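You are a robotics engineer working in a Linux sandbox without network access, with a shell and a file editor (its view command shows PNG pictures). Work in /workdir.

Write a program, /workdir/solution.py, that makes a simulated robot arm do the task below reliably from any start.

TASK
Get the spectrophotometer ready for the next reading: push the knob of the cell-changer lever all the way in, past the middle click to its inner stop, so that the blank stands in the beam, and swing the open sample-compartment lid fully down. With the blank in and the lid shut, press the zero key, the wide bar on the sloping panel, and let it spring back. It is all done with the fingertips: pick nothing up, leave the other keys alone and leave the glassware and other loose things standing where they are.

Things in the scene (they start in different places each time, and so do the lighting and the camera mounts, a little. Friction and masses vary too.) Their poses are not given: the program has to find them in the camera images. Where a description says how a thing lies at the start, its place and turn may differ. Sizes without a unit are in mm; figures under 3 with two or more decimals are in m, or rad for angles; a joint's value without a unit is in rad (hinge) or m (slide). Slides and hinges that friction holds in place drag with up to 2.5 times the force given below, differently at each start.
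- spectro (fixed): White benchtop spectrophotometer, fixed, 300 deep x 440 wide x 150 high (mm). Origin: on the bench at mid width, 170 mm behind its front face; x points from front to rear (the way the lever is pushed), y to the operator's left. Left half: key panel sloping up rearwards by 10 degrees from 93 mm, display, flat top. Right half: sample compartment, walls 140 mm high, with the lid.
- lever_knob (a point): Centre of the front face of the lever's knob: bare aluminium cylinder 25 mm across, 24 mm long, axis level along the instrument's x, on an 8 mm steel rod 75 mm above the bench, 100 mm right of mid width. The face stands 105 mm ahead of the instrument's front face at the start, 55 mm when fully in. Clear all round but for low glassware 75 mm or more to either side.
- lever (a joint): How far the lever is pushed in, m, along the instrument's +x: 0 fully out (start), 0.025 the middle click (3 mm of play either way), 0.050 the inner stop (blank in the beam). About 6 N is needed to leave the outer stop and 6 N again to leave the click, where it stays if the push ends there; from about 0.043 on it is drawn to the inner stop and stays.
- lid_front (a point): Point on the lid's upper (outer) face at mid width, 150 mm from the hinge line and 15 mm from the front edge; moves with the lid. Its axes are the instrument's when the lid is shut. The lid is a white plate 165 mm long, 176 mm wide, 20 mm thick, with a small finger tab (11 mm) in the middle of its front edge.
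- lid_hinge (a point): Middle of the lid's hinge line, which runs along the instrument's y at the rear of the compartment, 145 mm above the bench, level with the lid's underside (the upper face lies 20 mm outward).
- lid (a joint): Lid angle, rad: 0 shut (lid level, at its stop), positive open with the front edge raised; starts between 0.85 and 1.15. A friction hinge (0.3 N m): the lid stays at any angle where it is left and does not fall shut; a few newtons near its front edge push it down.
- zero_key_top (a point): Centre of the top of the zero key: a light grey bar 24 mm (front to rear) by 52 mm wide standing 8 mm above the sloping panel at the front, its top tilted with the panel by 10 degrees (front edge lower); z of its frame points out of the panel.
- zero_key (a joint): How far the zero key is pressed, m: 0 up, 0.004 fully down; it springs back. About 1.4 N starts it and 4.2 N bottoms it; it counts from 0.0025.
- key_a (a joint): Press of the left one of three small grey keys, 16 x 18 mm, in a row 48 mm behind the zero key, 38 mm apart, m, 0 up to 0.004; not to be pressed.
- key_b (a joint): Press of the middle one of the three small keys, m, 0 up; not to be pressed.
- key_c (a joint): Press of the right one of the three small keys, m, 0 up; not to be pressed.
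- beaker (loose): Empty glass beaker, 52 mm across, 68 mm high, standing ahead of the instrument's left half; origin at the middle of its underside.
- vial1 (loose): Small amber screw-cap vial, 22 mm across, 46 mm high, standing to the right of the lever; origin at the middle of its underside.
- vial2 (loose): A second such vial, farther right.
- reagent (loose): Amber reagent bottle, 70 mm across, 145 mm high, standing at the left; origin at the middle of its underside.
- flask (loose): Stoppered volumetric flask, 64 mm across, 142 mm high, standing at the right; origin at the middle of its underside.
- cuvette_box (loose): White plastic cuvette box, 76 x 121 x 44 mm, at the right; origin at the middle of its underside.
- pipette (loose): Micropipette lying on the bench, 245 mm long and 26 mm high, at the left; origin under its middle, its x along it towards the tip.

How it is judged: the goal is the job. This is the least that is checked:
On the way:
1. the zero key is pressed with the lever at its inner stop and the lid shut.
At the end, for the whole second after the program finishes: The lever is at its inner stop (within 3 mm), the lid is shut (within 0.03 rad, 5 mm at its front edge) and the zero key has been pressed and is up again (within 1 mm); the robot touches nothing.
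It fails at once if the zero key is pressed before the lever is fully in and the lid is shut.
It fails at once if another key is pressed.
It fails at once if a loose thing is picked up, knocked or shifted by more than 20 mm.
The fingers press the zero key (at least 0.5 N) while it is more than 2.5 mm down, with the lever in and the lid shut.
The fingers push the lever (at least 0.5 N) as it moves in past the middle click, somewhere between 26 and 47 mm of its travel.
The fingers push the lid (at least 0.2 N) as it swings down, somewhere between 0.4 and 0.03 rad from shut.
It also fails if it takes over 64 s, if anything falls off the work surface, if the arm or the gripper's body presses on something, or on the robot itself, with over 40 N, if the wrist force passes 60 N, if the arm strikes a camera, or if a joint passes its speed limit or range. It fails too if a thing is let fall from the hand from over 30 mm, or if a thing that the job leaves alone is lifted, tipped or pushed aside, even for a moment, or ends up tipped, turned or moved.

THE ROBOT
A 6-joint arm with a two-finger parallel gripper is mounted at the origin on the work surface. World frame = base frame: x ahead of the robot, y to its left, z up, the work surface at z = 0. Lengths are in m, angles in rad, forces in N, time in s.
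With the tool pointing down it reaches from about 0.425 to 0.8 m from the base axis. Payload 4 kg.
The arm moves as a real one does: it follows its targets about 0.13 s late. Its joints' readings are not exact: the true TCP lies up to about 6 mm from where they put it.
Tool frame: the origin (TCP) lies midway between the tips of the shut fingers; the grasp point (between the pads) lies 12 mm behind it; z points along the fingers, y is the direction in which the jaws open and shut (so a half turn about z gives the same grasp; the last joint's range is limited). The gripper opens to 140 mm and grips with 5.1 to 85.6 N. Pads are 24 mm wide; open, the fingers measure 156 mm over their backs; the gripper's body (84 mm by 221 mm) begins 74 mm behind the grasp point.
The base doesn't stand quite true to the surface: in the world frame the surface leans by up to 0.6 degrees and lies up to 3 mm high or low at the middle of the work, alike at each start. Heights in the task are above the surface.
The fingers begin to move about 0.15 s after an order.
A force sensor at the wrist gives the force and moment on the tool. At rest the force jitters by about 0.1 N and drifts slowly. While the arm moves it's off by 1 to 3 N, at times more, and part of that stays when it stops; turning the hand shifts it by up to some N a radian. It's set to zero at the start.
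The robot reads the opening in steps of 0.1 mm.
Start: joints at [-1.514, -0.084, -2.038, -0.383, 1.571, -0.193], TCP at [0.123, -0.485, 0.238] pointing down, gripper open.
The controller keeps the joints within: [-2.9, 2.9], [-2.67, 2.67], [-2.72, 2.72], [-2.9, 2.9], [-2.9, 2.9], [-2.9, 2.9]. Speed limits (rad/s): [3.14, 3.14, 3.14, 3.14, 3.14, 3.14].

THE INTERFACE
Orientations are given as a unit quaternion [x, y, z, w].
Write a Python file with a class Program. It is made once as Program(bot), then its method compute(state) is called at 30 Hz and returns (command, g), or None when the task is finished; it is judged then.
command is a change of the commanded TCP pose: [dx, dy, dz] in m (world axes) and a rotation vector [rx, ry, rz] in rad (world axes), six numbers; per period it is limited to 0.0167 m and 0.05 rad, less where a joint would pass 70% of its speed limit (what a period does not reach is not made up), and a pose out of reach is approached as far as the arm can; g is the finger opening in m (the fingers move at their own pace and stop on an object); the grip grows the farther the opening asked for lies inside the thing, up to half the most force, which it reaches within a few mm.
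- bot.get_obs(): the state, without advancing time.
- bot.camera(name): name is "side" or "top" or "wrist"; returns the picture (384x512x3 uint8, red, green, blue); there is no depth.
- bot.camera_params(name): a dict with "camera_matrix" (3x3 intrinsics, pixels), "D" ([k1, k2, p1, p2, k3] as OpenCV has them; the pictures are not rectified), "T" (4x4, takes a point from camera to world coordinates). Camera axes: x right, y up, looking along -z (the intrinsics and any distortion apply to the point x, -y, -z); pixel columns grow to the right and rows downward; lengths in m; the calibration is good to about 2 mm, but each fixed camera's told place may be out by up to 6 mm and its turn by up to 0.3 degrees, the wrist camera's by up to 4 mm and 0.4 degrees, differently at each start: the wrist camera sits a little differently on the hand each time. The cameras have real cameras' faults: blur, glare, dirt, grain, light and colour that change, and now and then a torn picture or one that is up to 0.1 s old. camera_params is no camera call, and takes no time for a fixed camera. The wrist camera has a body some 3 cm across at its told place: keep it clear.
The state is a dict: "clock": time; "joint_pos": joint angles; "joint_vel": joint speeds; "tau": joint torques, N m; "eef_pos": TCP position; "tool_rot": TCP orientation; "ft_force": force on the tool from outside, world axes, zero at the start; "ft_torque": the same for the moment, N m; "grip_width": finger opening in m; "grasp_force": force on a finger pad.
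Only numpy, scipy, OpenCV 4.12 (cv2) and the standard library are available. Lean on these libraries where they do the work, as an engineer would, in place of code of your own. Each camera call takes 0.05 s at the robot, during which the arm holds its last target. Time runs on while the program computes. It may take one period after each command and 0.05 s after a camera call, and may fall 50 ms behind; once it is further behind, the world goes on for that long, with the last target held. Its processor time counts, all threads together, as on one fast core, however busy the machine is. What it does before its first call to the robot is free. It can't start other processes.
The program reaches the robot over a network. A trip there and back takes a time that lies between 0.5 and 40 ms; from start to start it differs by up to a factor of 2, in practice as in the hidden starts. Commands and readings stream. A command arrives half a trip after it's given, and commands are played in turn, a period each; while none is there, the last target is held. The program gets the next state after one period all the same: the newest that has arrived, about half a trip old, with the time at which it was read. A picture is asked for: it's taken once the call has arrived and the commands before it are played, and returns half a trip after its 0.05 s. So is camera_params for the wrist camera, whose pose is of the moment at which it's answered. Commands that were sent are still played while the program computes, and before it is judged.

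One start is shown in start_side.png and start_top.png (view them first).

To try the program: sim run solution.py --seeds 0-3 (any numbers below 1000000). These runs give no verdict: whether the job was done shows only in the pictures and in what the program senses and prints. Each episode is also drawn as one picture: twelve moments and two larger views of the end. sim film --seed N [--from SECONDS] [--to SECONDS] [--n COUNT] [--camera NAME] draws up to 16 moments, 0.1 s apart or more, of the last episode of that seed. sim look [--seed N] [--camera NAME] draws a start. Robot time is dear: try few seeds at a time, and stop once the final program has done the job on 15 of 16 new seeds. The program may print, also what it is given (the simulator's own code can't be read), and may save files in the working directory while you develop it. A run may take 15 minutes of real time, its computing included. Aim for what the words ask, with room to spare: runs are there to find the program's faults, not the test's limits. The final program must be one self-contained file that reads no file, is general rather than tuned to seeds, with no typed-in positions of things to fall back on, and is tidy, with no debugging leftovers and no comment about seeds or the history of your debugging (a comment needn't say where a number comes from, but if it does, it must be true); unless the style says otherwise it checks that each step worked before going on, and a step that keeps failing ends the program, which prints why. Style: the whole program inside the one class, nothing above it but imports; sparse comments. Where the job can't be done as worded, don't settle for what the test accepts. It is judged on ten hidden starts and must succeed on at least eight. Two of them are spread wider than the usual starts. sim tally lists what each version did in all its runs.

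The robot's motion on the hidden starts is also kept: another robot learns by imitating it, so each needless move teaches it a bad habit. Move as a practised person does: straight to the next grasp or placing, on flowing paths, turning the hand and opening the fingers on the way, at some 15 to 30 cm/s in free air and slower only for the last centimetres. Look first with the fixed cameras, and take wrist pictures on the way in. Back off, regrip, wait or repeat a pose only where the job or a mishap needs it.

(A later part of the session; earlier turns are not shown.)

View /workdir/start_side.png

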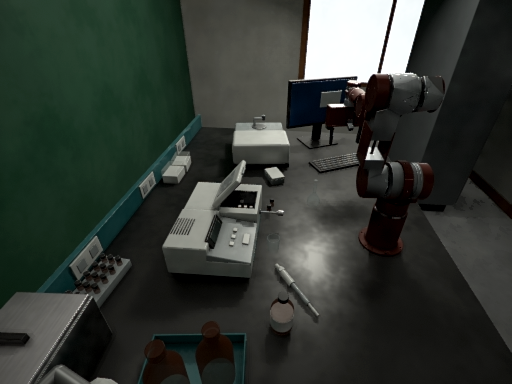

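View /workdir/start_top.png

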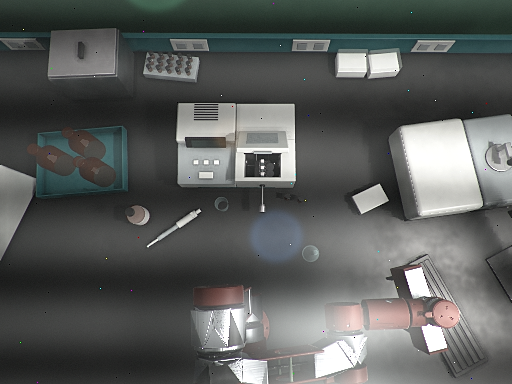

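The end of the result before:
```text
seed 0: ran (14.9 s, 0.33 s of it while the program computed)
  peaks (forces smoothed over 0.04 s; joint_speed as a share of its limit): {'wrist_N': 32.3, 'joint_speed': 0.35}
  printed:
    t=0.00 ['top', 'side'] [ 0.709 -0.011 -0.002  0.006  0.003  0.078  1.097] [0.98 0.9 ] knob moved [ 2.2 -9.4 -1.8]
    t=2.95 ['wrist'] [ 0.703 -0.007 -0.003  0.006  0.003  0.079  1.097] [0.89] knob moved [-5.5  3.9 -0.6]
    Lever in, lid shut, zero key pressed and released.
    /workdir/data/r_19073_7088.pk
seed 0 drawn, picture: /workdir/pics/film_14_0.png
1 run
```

```bash
cd /workdir; cat > show.py <<'E'
import pickle,sys,numpy as np
np.set_printoptions(precision=1,suppress=True,linewidth=170,floatmode='fixed')
log,fits=pickle.load(open(sys.argv[1],'rb'))
a,b,k=(float(x) for x in sys.argv[2:5])
for l in log[::int(k)]:
    if a<=l['clock']<=b: print('%.2f'%l['clock'],l['stage'][-3:],l['hand'][:3]*1e3,l['meas'][:3]*1e3,'p%.2f'%l['meas'][4],l['f'],'q3 %.2f cpu %d'%(l['joint_pos'][2],l['cpu']*1e3))
E
python3 show.py data/r_19073_7088.pk 0 20 2
```

View /workdir/pics/film_14_0.png

```text
0.00 ver [-621.5 -423.6  240.1] [-621.6 -423.7  240.1] p0.00 [0.0 0.0 0.0] q3 -2.04 cpu 293
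0.54 ver [-621.0 -423.0  240.0] [-621.6 -423.7  240.1] p0.00 [-0.1  0.0 -0.0] q3 -2.04 cpu 0
0.61 ver [-619.0 -421.0  239.7] [-621.6 -423.7  240.1] p0.00 [-0.0  0.0  0.1] q3 -2.04 cpu 0
0.68 ver [-614.5 -416.2  239.1] [-621.4 -423.7  240.5] p0.00 [-0.9 -0.1  0.1] q3 -2.04 cpu 0
0.74 ver [-606.7 -408.0  237.9] [-620.2 -422.9  241.0] p0.00 [-1.9 -1.0  0.2] q3 -2.04 cpu 0
0.81 ver [-596.3 -397.0  236.4] [-617.0 -419.4  240.5] p0.00 [-2.5 -1.3 -0.1] q3 -2.05 cpu 0
0.88 ver [-584.6 -384.6  234.7] [-610.6 -412.6  239.3] p0.00 [-1.7 -1.3 -0.9] q3 -2.07 cpu 0
0.94 ver [-572.3 -371.6  232.9] [-601.3 -403.1  238.0] p0.00 [-2.3 -1.9 -1.2] q3 -2.10 cpu 0
1.01 ver [-560.0 -358.6  231.0] [-590.3 -391.6  236.7] p0.00 [-0.4  0.3 -0.6] q3 -2.13 cpu 0
1.07 ver [-547.7 -345.6  229.2] [-578.3 -379.1  235.2] p-0.00 [-1.5  1.8  0.4] q3 -2.15 cpu 0
1.14 ver [-535.3 -332.6  227.4] [-566.0 -366.3  233.6] p-0.00 [-1.3  1.2  0.2] q3 -2.18 cpu 0
1.21 ver [-523.0 -319.6  225.6] [-553.6 -353.5  232.1] p-0.00 [-0.6  1.9 -0.7] q3 -2.21 cpu 0
1.27 ver [-510.7 -306.6  223.8] [-541.3 -340.7  230.6] p-0.00 [-3.5  0.1 -0.1] q3 -2.24 cpu 0
1.34 ver [-498.4 -293.6  222.0] [-529.0 -327.7  228.8] p-0.00 [-3.7  1.2 -2.4] q3 -2.26 cpu 0
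1.41 ver [-486.1 -280.6  220.2] [-516.7 -314.7  227.0] p-0.00 [-3.5  1.6 -1.1] q3 -2.28 cpu 0
1.48 ver [-473.8 -267.6  218.4] [-504.4 -301.7  225.3] p-0.00 [-3.3  0.3  0.5] q3 -2.30 cpu 0
1.54 ver [-461.5 -254.6  216.6] [-492.1 -288.7  223.5] p-0.00 [-4.4  1.5 -0.1] q3 -2.32 cpu 0
1.61 ver [-449.1 -241.6  214.7] [-479.8 -275.7  221.7] p-0.00 [-4.1  2.0  1.4] q3 -2.33 cpu 0
1.68 ver [-436.8 -228.6  212.9] [-467.5 -262.5  219.7] p-0.00 [-4.9 -1.4 -0.1] q3 -2.35 cpu 0
1.74 ver [-424.5 -215.6  211.1] [-455.3 -249.4  217.7] p-0.00 [-4.7  0.0  0.2] q3 -2.36 cpu 0
1.81 ver [-412.2 -202.6  209.3] [-443.0 -236.4  216.0] p-0.00 [-5.8  0.3 -1.3] q3 -2.37 cpu 0
1.88 ver [-399.9 -189.6  207.5] [-430.7 -223.5  214.3] p-0.00 [-5.1 -1.4  0.3] q3 -2.38 cpu 0
1.94 ver [-387.6 -176.6  205.7] [-418.4 -210.5  212.5] p-0.00 [-3.8 -1.7 -0.9] q3 -2.38 cpu 0
2.01 ver [-375.3 -163.6  203.9] [-406.0 -197.6  211.2] p-0.01 [-4.9 -2.3  0.3] q3 -2.39 cpu 0
2.08 ver [-362.9 -150.6  202.1] [-393.7 -184.7  209.5] p-0.01 [-6.3 -1.8 -0.5] q3 -2.39 cpu 0
2.14 ver [-350.7 -137.7  200.2] [-381.4 -171.6  207.7] p-0.01 [-7.8 -0.6  0.6] q3 -2.39 cpu 0
2.21 ver [-339.1 -125.4  197.9] [-369.4 -158.3  205.3] p-0.01 [-9.2 -2.4  0.0] q3 -2.39 cpu 0
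2.27 ver [-328.9 -114.7  194.5] [-357.4 -145.2  203.1] p-0.01 [-5.4 -1.5  0.5] q3 -2.39 cpu 0
2.34 ver [-321.5 -106.9  189.2] [-345.3 -132.8  201.2] p-0.01 [-6.2 -1.2  0.3] q3 -2.38 cpu 0
2.41 ver [-317.3 -102.4  181.6] [-334.4 -121.4  198.6] p-0.01 [-5.6 -2.4  0.0] q3 -2.38 cpu 0
2.48 ver [-315.5 -100.5  172.2] [-325.5 -112.3  194.4] p-0.01 [-7.7 -1.5  0.1] q3 -2.38 cpu 0
2.54 ver [-315.0 -100.0  161.8] [-319.1 -106.5  188.8] p-0.01 [-8.5 -2.8  1.2] q3 -2.38 cpu 0
2.61 ver [-315.0 -100.0  151.2] [-315.7 -103.2  180.5] p-0.01 [-7.2 -3.2  0.0] q3 -2.39 cpu 0
2.67 ver [-315.0 -100.0  140.5] [-314.6 -101.6  170.3] p-0.01 [-7.0 -2.9 -0.4] q3 -2.41 cpu 0
2.74 ver [-315.0 -100.0  129.9] [-314.2 -101.2  159.8] p-0.01 [-6.9 -2.2 -1.6] q3 -2.43 cpu 3
2.88 ver [-315.0 -100.0  119.2] [-315.9 -100.2  138.7] p-0.00 [-8.8 -4.7 -2.9] q3 -2.46 cpu 9
2.95 ver [-315.0 -100.0  108.5] [-314.0 -100.8  135.6] p-0.01 [-6.8 -2.7  2.1] q3 -2.47 cpu 0
3.02 ver [-314.9 -100.0   98.0] [-310.3 -104.3  129.3] p-0.01 [-8.3 -6.3  3.1] q3 -2.48 cpu 0
3.08 ver [-314.6 -100.0   88.1] [-309.8 -104.7  118.4] p-0.01 [-6.2 -2.3  0.7] q3 -2.49 cpu 0
3.15 ver [-313.6 -100.0   79.7] [-310.6 -104.2  107.2] p-0.01 [-7.2 -3.4 -0.6] q3 -2.51 cpu 0
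3.22 ver [-311.5 -100.0   73.8] [-311.5 -103.2   96.6] p-0.01 [-8.6 -4.7  0.3] q3 -2.52 cpu 0
3.28 ver [-308.3 -100.0   70.6] [-311.8 -102.4   87.1] p-0.01 [-7.6 -3.9 -0.8] q3 -2.53 cpu 0
3.35 ver [-304.2 -100.0   69.3] [-311.0 -101.9   79.6] p-0.01 [-8.6 -4.6 -0.6] q3 -2.54 cpu 0
3.42 ver [-299.6 -100.0   69.0] [-309.2 -101.3   74.4] p-0.00 [-9.2 -3.6 -0.3] q3 -2.53 cpu 0
3.48 ver [-295.1 -100.0   69.0] [-306.0 -101.0   71.7] p-0.00 [-8.2 -2.7 -1.1] q3 -2.52 cpu 0
3.55 ver [-290.6 -100.0   69.0] [-301.3 -101.3   71.3] p-0.01 [-7.5 -4.3 -0.9] q3 -2.51 cpu 0
3.62 ver [-286.3 -100.0   69.0] [-296.3 -101.7   71.6] p-0.01 [-8.2 -3.6 -0.9] q3 -2.50 cpu 0
3.68 ver [-282.2 -100.0   69.0] [-291.6 -101.8   71.7] p-0.01 [-7.6 -3.7  0.3] q3 -2.48 cpu 0
3.75 ver [-278.1 -100.0   69.0] [-287.6 -101.6   71.2] p-0.01 [-7.7 -3.5 -0.5] q3 -2.47 cpu 0
3.82 ver [-274.1 -100.0   69.0] [-284.2 -101.6   70.7] p-0.00 [-11.9  -2.2   4.6] q3 -2.46 cpu 0
3.88 ver [-270.1 -100.0   69.0] [-281.2 -101.8   70.2] p-0.00 [-23.4   1.3  14.2] q3 -2.45 cpu 0
3.95 ver [-266.1 -100.0   69.0] [-277.5 -101.9   69.9] p-0.00 [-20.7   0.9  10.8] q3 -2.43 cpu 0
4.02 ver [-262.1 -100.0   69.0] [-273.4 -101.9   69.9] p-0.00 [-18.1  -0.2   8.4] q3 -2.42 cpu 0
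4.08 ver [-258.1 -100.0   69.0] [-269.2 -101.9   69.9] p-0.00 [-14.7  -3.1   5.0] q3 -2.41 cpu 0
4.15 ver [-254.1 -100.0   69.0] [-265.0 -101.9   69.9] p-0.00 [-12.1  -4.8   1.0] q3 -2.39 cpu 0
4.22 ver [-250.3 -100.0   69.0] [-261.0 -101.9   69.8] p-0.00 [-11.6  -4.7   2.0] q3 -2.38 cpu 0
4.28 ver [-246.9 -100.0   69.0] [-257.0 -101.9   69.8] p-0.00 [-11.8  -4.5   1.0] q3 -2.37 cpu 0
4.35 ver [-244.2 -100.0   69.0] [-253.8 -101.9   69.7] p-0.00 [-23.8  -0.9  11.9] q3 -2.36 cpu 0
4.42 ver [-242.3 -100.0   69.0] [-250.1 -101.9   69.7] p-0.00 [-21.1  -0.8   9.7] q3 -2.34 cpu 0
4.48 ver [-240.9 -100.0   69.0] [-247.0 -101.9   69.6] p-0.00 [-17.8  -2.0   6.5] q3 -2.33 cpu 0
4.55 ver [-239.8 -100.0   69.0] [-244.5 -101.9   69.6] p-0.00 [-15.3  -2.6   4.6] q3 -2.33 cpu 0
4.62 ver [-238.8 -100.0   69.0] [-242.7 -101.9   69.6] p-0.00 [-14.7  -3.9   3.5] q3 -2.32 cpu 0
4.68 ver [-237.8 -100.0   69.0] [-241.3 -101.9   69.6] p-0.00 [-14.2  -4.7   3.2] q3 -2.32 cpu 0
4.75 ver [-236.8 -100.0   69.0] [-240.2 -101.9   69.6] p-0.00 [-13.3  -4.8   2.5] q3 -2.31 cpu 0
4.82 ver [-235.8 -100.0   69.0] [-239.1 -101.9   69.6] p-0.00 [-12.5  -4.6   1.2] q3 -2.31 cpu 0
4.88 ver [-234.8 -100.0   69.0] [-238.0 -101.9   69.6] p-0.00 [-11.3  -5.7   0.0] q3 -2.31 cpu 0
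4.95 ver [-233.8 -100.0   69.0] [-237.1 -101.9   69.6] p-0.00 [-11.3  -5.7  -0.5] q3 -2.30 cpu 0
5.02 ver [-232.8 -100.0   69.0] [-236.1 -102.0   69.6] p-0.00 [-11.5  -6.6  -1.1] q3 -2.30 cpu 0
5.08 lid [-235.5 -100.0   69.0] [-235.5 -102.0   69.5] p-0.00 [-20.6  -3.1   7.7] q3 -2.30 cpu 0
5.15 lid [-235.8 -100.0   69.2] [-235.4 -102.1   69.4] p0.00 [-34.0   1.9  20.1] q3 -2.29 cpu 0
5.22 lid [-236.8 -100.0   70.0] [-235.4 -102.0   69.5] p-0.00 [-21.6  -3.5  10.4] q3 -2.30 cpu 0
5.28 lid [-238.9 -100.0   72.2] [-235.6 -101.6   69.6] p-0.00 [-10.3  -6.9  -0.9] q3 -2.30 cpu 0
5.35 lid [-242.1 -100.0   76.7] [-235.6 -100.2   70.3] p-0.00 [-8.1 -3.8 -0.6] q3 -2.30 cpu 0
5.42 lid [-245.4 -100.0   84.4] [-236.6  -99.8   72.3] p-0.01 [-7.2 -2.9 -1.1] q3 -2.30 cpu 0
5.48 lid [-247.7 -100.0   96.0] [-239.9  -99.8   75.4] p-0.01 [-8.0 -4.4 -0.9] q3 -2.31 cpu 0
5.55 lid [-248.5 -100.0  111.0] [-243.7  -99.6   81.1] p-0.00 [-7.9 -3.1  0.0] q3 -2.32 cpu 0
5.62 lid [-248.2 -100.0  127.9] [-246.6  -99.5   90.5] p-0.00 [-8.5 -2.8 -1.1] q3 -2.32 cpu 0
5.68 lid [-247.3 -100.0  145.6] [-248.3  -99.3  103.3] p-0.00 [-7.2 -2.4  0.4] q3 -2.32 cpu 0
5.75 lid [-245.5 -100.0  163.3] [-248.6  -99.3  119.0] p-0.00 [-7.9 -4.8 -0.1] q3 -2.31 cpu 0
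5.82 lid [-242.1 -100.0  180.3] [-247.5  -99.7  136.8] p-0.00 [-7.6 -4.6  0.5] q3 -2.28 cpu 0
5.88 lid [-236.2 -100.0  196.5] [-246.0 -100.2  154.8] p-0.01 [-8.2 -5.2  1.8] q3 -2.26 cpu 0
5.95 lid [-227.8 -100.0  211.7] [-243.2 -100.2  172.3] p-0.01 [-6.5 -3.7  1.4] q3 -2.22 cpu 0
6.02 lid [-217.8 -100.0  226.4] [-238.5 -100.2  189.0] p-0.01 [-8.5 -3.2  1.0] q3 -2.18 cpu 0
6.08 lid [-207.1 -100.0  240.8] [-231.5 -100.3  204.7] p-0.01 [-8.2 -2.4 -0.0] q3 -2.13 cpu 0
6.15 lid [-196.3 -100.0  255.2] [-222.8 -100.2  219.7] p-0.01 [-9.0 -3.3  0.6] q3 -2.07 cpu 0
6.22 lid [-185.4 -100.0  269.5] [-212.6 -100.2  234.5] p-0.01 [-8.6 -5.8  1.1] q3 -2.01 cpu 0
6.28 lid [-174.6 -100.0  283.9] [-202.1 -100.2  248.8] p-0.01 [-9.9 -3.8  0.5] q3 -1.95 cpu 0
6.35 lid [-163.7 -100.0  298.2] [-191.5 -100.1  262.8] p-0.01 [-8.6 -4.0  0.9] q3 -1.88 cpu 0
6.42 lid [-152.7 -100.0  311.9] [-180.7 -100.0  276.9] p-0.01 [-9.5 -2.8 -1.3] q3 -1.82 cpu 0
6.48 lid [-141.3 -100.0  324.0] [-169.9 -100.1  291.1] p-0.01 [-9.4 -4.2 -0.3] q3 -1.75 cpu 0
6.55 lid [-129.0 -100.0  333.0] [-158.8 -100.1  305.2] p-0.01 [-9.9 -5.1 -0.4] q3 -1.67 cpu 0
6.62 lid [-115.7 -100.0  338.3] [-147.3 -100.2  318.4] p-0.01 [-8.2 -3.2  0.5] q3 -1.60 cpu 0
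6.68 lid [-101.7 -100.0  340.5] [-135.2 -100.4  329.4] p-0.01 [-5.9 -4.2  2.1] q3 -1.53 cpu 0
6.75 lid [ -87.2 -100.0  341.1] [-122.3 -100.4  336.9] p-0.01 [-7.9 -4.1  1.5] q3 -1.46 cpu 0
6.82 lid [ -72.5 -100.0  341.2] [-108.8 -100.4  340.6] p-0.01 [-7.5 -4.2  0.6] q3 -1.40 cpu 0
6.88 lid [ -57.9 -100.0  341.2] [ -94.9 -100.3  341.4] p-0.01 [-7.1 -3.7  2.3] q3 -1.34 cpu 0
6.95 lid [ -43.8 -100.0  340.8] [ -80.6 -100.2  341.0] p-0.00 [-8.2 -3.4  0.8] q3 -1.28 cpu 0
7.02 lid [ -31.2 -100.0  339.5] [ -66.1 -100.2  340.4] p-0.00 [-8.0 -3.7  0.7] q3 -1.22 cpu 0
7.08 lid [ -21.6 -100.0  336.2] [ -51.7 -100.2  340.0] p-0.00 [-7.2 -3.4  0.8] q3 -1.15 cpu 0
7.15 lid [ -16.0 -100.0  330.4] [ -38.4 -100.2  338.8] p-0.00 [-6.2 -2.4  2.1] q3 -1.09 cpu 0
7.22 lid [ -14.0 -100.0  322.3] [ -27.3 -100.2  336.1] p-0.00 [-7.0 -2.7  0.6] q3 -1.04 cpu 0
7.28 lid [ -13.9 -100.0  313.0] [ -19.9 -100.1  330.9] p-0.00 [-6.5 -3.6  0.4] q3 -1.02 cpu 0
7.35 lid [ -14.9 -100.0  303.5] [ -16.2 -100.1  323.5] p-0.00 [-5.9 -3.5  0.9] q3 -1.02 cpu 0
7.42 lid [ -16.4 -100.0  295.0] [ -14.8 -100.4  315.9] p-0.00 [-8.2 -3.0  0.8] q3 -1.04 cpu 0
7.48 lid [ -18.9 -100.0  288.3] [ -14.7 -100.4  307.5] p-0.00 [-7.3 -2.9  0.8] q3 -1.07 cpu 0
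7.55 lid [ -22.5 -100.0  283.9] [-16.3 -99.9 297.2] p0.00 [-6.4 -3.4 -0.7] q3 -1.10 cpu 0
7.62 lid [ -27.0 -100.0  281.1] [-18.8 -99.3 288.5] p0.00 [-7.5 -3.4 -1.5] q3 -1.14 cpu 0
7.68 lid [ -32.1 -100.0  279.2] [-22.0 -99.2 282.9] p0.00 [-8.4 -3.5 -0.5] q3 -1.17 cpu 0
7.75 lid [ -37.5 -100.0  277.2] [-25.8 -99.3 279.7] p0.00 [-8.2 -3.2 -0.1] q3 -1.20 cpu 0
7.82 lid [ -43.4 -100.0  274.7] [-30.3 -99.3 277.8] p0.00 [-7.1 -2.7 -0.3] q3 -1.23 cpu 0
7.88 lid [ -50.0 -100.0  271.6] [-34.7 -99.3 276.7] p-0.00 [-2.8 -3.1  0.4] q3 -1.26 cpu 0
7.95 lid [ -57.0 -100.0  267.8] [-40.1 -99.2 275.1] p-0.00 [-3.3 -3.6 -0.3] q3 -1.29 cpu 0
8.02 lid [ -64.3 -100.0  263.4] [-46.3 -99.2 272.4] p-0.00 [-3.8 -4.5 -0.8] q3 -1.32 cpu 0
8.08 lid [ -71.3 -100.0  258.5] [-53.0 -99.2 269.2] p-0.00 [-3.1 -3.3 -0.3] q3 -1.36 cpu 0
8.15 lid [ -78.1 -100.0  253.2] [-60.0 -99.2 265.4] p-0.00 [-4.7 -4.3 -0.4] q3 -1.40 cpu 0
8.22 lid [ -84.6 -100.0  247.5] [-67.0 -99.2 261.1] p-0.01 [-4.3 -3.0  0.4] q3 -1.44 cpu 0
8.28 lid [ -90.7 -100.0  241.4] [-73.9 -99.2 256.3] p-0.01 [-3.1 -3.6 -0.3] q3 -1.48 cpu 0
8.35 lid [ -96.4 -100.0  234.9] [-80.5 -99.3 251.1] p-0.01 [-5.1 -4.7  1.4] q3 -1.52 cpu 0
8.42 lid [-101.7 -100.0  228.1] [-86.7 -99.3 245.4] p-0.01 [-4.8 -3.4  1.7] q3 -1.56 cpu 0
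8.48 lid [-106.6 -100.0  221.0] [-92.6 -99.3 239.4] p-0.01 [-5.9 -3.3  2.9] q3 -1.59 cpu 0
8.55 lid [-111.0 -100.0  213.6] [-98.1 -99.3 233.1] p-0.01 [-6.4 -3.2  2.7] q3 -1.63 cpu 0
8.62 lid [-115.0 -100.0  205.9] [-103.2  -99.4  226.3] p-0.01 [-8.1 -3.6  3.5] q3 -1.66 cpu 0
8.68 lid [-118.5 -100.0  198.1] [-108.0  -99.4  219.1] p-0.01 [-9.1 -2.9  3.7] q3 -1.69 cpu 0
8.75 lid [-121.4 -100.0  190.2] [-112.3  -99.6  211.5] p-0.01 [-8.3 -2.2  4.8] q3 -1.72 cpu 0
8.82 lid [-123.8 -100.0  183.0] [-116.2  -99.6  203.7] p-0.01 [-9.6 -2.2  2.5] q3 -1.75 cpu 0
8.88 lid [-125.4 -100.0  177.1] [-119.4  -99.7  196.5] p-0.01 [-10.2  -2.5   3.6] q3 -1.77 cpu 0
8.95 lid [-126.4 -100.0  173.0] [-122.1  -99.8  189.1] p-0.01 [-11.9  -3.3   3.2] q3 -1.79 cpu 0
9.02 lid [-126.8 -100.0  170.6] [-124.5  -99.8  182.0] p-0.01 [-9.5 -3.2  3.3] q3 -1.81 cpu 0
9.08 lid [-127.0 -100.0  169.2] [-126.0  -99.8  176.8] p-0.00 [-11.0  -3.1   3.3] q3 -1.82 cpu 1
9.15 lid [-127.0 -100.0  168.1] [-126.7  -99.9  173.2] p-0.00 [-9.7 -2.3  2.8] q3 -1.83 cpu 0
9.22 lid [-127.1 -100.0  167.1] [-126.8 -100.1  171.4] p-0.00 [-10.1  -2.5   2.5] q3 -1.83 cpu 0
9.28 lid [-127.2 -100.0  166.1] [-126.6 -100.4  170.5] p-0.01 [-9.6 -1.9  3.1] q3 -1.83 cpu 0
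9.35 lid [-127.2 -100.0  165.2] [-126.5 -100.6  169.5] p-0.01 [-9.2 -1.8  3.0] q3 -1.84 cpu 0
9.42 lid [-127.3 -100.0  164.2] [-126.7 -100.7  168.4] p-0.01 [-9.5 -1.6  3.2] q3 -1.84 cpu 0
9.48 lid [-127.3 -100.0  163.2] [-126.8 -100.8  167.2] p-0.01 [-9.5 -1.6  3.2] q3 -1.84 cpu 0
9.55 lid [-127.4 -100.0  162.2] [-127.0 -100.9  166.0] p-0.01 [-9.2 -1.5  2.7] q3 -1.84 cpu 0
9.62 lid [-127.4 -100.0  161.2] [-127.1 -101.0  165.0] p-0.01 [-8.9 -1.5  3.1] q3 -1.84 cpu 0
9.68 lid [-127.5 -100.0  160.2] [-127.2 -101.1  163.9] p-0.01 [-9.2 -1.7  3.0] q3 -1.84 cpu 0
9.75 lid [-127.5 -100.0  159.2] [-127.3 -101.1  162.9] p-0.01 [-9.6 -1.8  2.8] q3 -1.84 cpu 0
9.82 lid [-127.6 -100.0  158.2] [-127.4 -101.2  161.8] p-0.00 [-9.3 -1.5  2.6] q3 -1.85 cpu 0
9.88 lid [-127.7 -100.0  157.2] [-127.3 -101.3  161.4] p-0.01 [-11.8  -1.0   4.2] q3 -1.85 cpu 0
9.95 key [-127.7 -100.0  161.4] [-127.1 -101.5  161.3] p-0.01 [-20.2   3.1  14.7] q3 -1.85 cpu 0
10.02 key [-127.7 -100.0  162.3] [-127.1 -101.5  161.2] p-0.01 [-22.8   3.9  18.8] q3 -1.85 cpu 0
10.08 key [-127.7  -99.9  164.8] [-127.3 -101.4  161.4] p-0.01 [-6.0 -2.0  2.1] q3 -1.85 cpu 0
10.15 key [-127.8  -99.1  169.3] [-128.2 -101.7  161.5] p-0.00 [-7.5 -3.1 -0.4] q3 -1.85 cpu 0
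10.22 key [-128.1  -96.3  175.2] [-129.1 -101.4  162.3] p-0.00 [-8.4 -3.4 -1.1] q3 -1.85 cpu 0
10.28 key [-129.0  -89.8  180.7] [-129.2 -101.1  166.0] p-0.00 [-8.1 -4.0 -1.2] q3 -1.84 cpu 0
10.35 key [-130.5  -78.5  184.2] [-129.0 -100.1  172.3] p-0.00 [-7.6 -5.9 -1.1] q3 -1.84 cpu 0
10.42 key [-132.5  -63.5  185.7] [-128.4  -95.7  179.6] p-0.01 [-7.3 -4.5  1.0] q3 -1.84 cpu 0
10.48 key [-134.8  -46.4  186.2] [-128.9  -86.6  185.4] p-0.02 [-6.2 -5.8  1.6] q3 -1.86 cpu 0
10.55 key [-137.2  -28.6  186.2] [-130.8  -72.9  187.6] p-0.03 [-6.5 -5.0  1.0] q3 -1.89 cpu 0
10.62 key [-139.6  -10.8  186.2] [-133.0  -56.8  188.4] p-0.05 [-6.7 -5.7 -0.3] q3 -1.92 cpu 0
10.68 key [-141.9    7.0  186.2] [-135.4  -39.3  188.7] p-0.06 [-6.5 -4.4  2.3] q3 -1.96 cpu 0
10.75 key [-144.2   24.6  185.8] [-137.8  -21.4  188.7] p-0.08 [-7.9 -5.6  1.2] q3 -2.00 cpu 0
10.82 key [-146.2   41.4  184.4] [-140.2   -3.5  188.8] p-0.09 [-8.6 -5.8 -0.7] q3 -2.03 cpu 0
10.88 key [-147.6   57.0  181.1] [-142.3   14.2  188.8] p-0.11 [-7.7 -4.2  0.3] q3 -2.07 cpu 0
10.95 key [-148.5   71.0  175.6] [-144.2   31.5  188.2] p-0.12 [-6.4 -4.6 -0.4] q3 -2.10 cpu 0
11.02 key [-148.7   83.3  168.2] [-145.6   47.8  186.3] p-0.14 [-7.0 -4.0  0.6] q3 -2.12 cpu 0
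11.08 key [-148.6   93.7  160.0] [-146.5   62.8  182.6] p-0.15 [-7.9 -4.1 -1.4] q3 -2.15 cpu 0
11.15 key [-148.1  101.5  151.7] [-146.8   76.0  176.8] p-0.16 [-8.8 -2.8 -0.9] q3 -2.17 cpu 0
11.22 key [-147.3  106.2  143.5] [-147.2   87.4  168.9] p-0.17 [-9.0 -1.6 -2.6] q3 -2.18 cpu 0
11.28 key [-146.1  108.3  135.5] [-147.1   96.6  160.2] p-0.18 [-8.6 -2.7 -0.7] q3 -2.19 cpu 1
11.35 key [-144.9  108.9  128.1] [-146.6  102.9  151.8] p-0.18 [-8.4 -3.1 -0.7] q3 -2.20 cpu 0
11.42 key [-143.8  109.0  121.6] [-145.6  106.5  143.6] p-0.18 [-7.9 -4.4 -2.6] q3 -2.21 cpu 0
11.48 key [-142.9  109.0  116.8] [-144.4  107.9  135.8] p-0.18 [-7.5 -3.0 -2.4] q3 -2.21 cpu 0
11.55 key [-142.4  109.0  113.7] [-143.3  108.3  128.7] p-0.18 [-7.5 -3.5 -1.5] q3 -2.21 cpu 0
11.62 key [-142.0  109.0  111.9] [-142.8  108.3  122.5] p-0.18 [-8.0 -4.1 -1.4] q3 -2.21 cpu 0
11.68 key [-141.8  109.0  110.7] [-142.5  108.2  117.9] p-0.18 [-7.5 -4.3 -0.6] q3 -2.21 cpu 0
11.75 key [-141.6  109.0  109.7] [-142.1  108.1  115.1] p-0.18 [-7.2 -4.4 -1.3] q3 -2.21 cpu 0
11.82 key [-141.5  109.0  108.7] [-141.6  108.0  113.6] p-0.18 [-7.7 -3.9 -1.2] q3 -2.21 cpu 0
11.88 key [-141.3  109.0  107.7] [-141.3  108.0  112.5] p-0.18 [-7.7 -3.9 -1.3] q3 -2.21 cpu 0
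11.95 key [-141.1  109.0  106.7] [-141.1  108.0  111.4] p-0.18 [-6.8 -3.9 -1.3] q3 -2.21 cpu 0
12.02 key [-141.0  109.0  105.7] [-141.0  107.9  110.1] p-0.18 [-7.4 -3.8 -1.4] q3 -2.21 cpu 0
12.08 key [-140.8  109.0  104.8] [-141.0  107.9  108.9] p-0.18 [-7.3 -3.5 -1.1] q3 -2.21 cpu 0
12.15 key [-140.6  109.0  103.8] [-140.9  107.9  107.8] p-0.18 [-7.0 -3.7 -1.1] q3 -2.20 cpu 0
12.22 key [-140.4  109.0  102.8] [-140.7  107.8  106.6] p-0.18 [-7.6 -3.6 -0.8] q3 -2.20 cpu 0
12.28 key [-140.3  109.0  101.8] [-140.6  107.8  105.6] p-0.18 [-7.5 -3.3 -1.2] q3 -2.20 cpu 0
12.35 key [-140.1  109.0  100.8] [-140.4  107.8  104.5] p-0.18 [-7.6 -3.3 -0.4] q3 -2.20 cpu 0
12.42 key [-139.9  109.0   99.8] [-140.2  107.8  103.6] p-0.18 [-9.6 -2.9  0.5] q3 -2.20 cpu 0
12.48 key [-139.7  109.0   98.8] [-140.1  107.8  102.6] p-0.18 [-9.9 -2.9  1.6] q3 -2.20 cpu 0
12.55 key [-139.6  109.0   97.9] [-139.9  107.8  101.6] p-0.18 [-10.4  -2.9   2.3] q3 -2.20 cpu 0
12.62 key [-139.4  109.0   96.9] [-139.7  107.8  100.7] p-0.18 [-11.0  -3.0   2.9] q3 -2.20 cpu 0
12.68 key [-140.0  109.0  100.5] [-139.5  107.8  100.3] p-0.18 [-26.7  -2.8  16.9] q3 -2.20 cpu 0
12.75 key [-140.2  109.0  101.4] [-139.5  107.8  100.1] p-0.18 [-32.6  -2.4  22.5] q3 -2.20 cpu 0
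12.82 key [-140.6  109.0  103.8] [-139.7  107.8  100.6] p-0.18 [-12.3  -3.0   1.9] q3 -2.20 cpu 0
12.88 key [-141.5  109.0  108.8] [-139.9  107.8  101.6] p-0.18 [-11.6  -2.9   1.9] q3 -2.20 cpu 0
12.95 key [-142.8  109.0  116.1] [-140.2  107.8  103.4] p-0.18 [-8.6 -3.4  0.5] q3 -2.20 cpu 0
13.02 key [-144.3  109.0  124.7] [-141.2  107.8  106.8] p-0.18 [-6.7 -4.3 -2.0] q3 -2.20 cpu 0
13.08 key [-145.7  109.0  132.9] [-142.7  107.8  112.5] p-0.18 [-6.3 -3.6 -1.8] q3 -2.21 cpu 0
13.15 key [-146.9  109.0  139.3] [-143.7  107.9  120.9] p-0.18 [-6.6 -4.2 -1.5] q3 -2.21 cpu 0
13.22 key [-147.5  109.0  143.1] [-144.6  107.9  129.9] p-0.18 [-7.9 -3.8 -0.1] q3 -2.21 cpu 0
13.28 key [-147.8  109.0  144.8] [-145.4  107.9  137.9] p-0.18 [-7.8 -3.4 -1.3] q3 -2.21 cpu 0
13.35 key [-147.9  109.0  145.3] [-146.2  108.0  143.4] p-0.18 [-6.8 -3.6  0.2] q3 -2.21 cpu 0
13.42 key [-147.9  109.0  145.4] [-147.0  108.0  145.8] p-0.18 [-7.3 -3.1 -0.4] q3 -2.21 cpu 0
13.48 key [-147.9  109.0  145.4] [-147.6  107.9  146.3] p-0.18 [-7.9 -3.1 -1.0] q3 -2.21 cpu 0
13.55 key [-147.9  109.0  145.4] [-148.0  107.8  146.1] p-0.18 [-7.6 -3.2 -1.1] q3 -2.21 cpu 0
```

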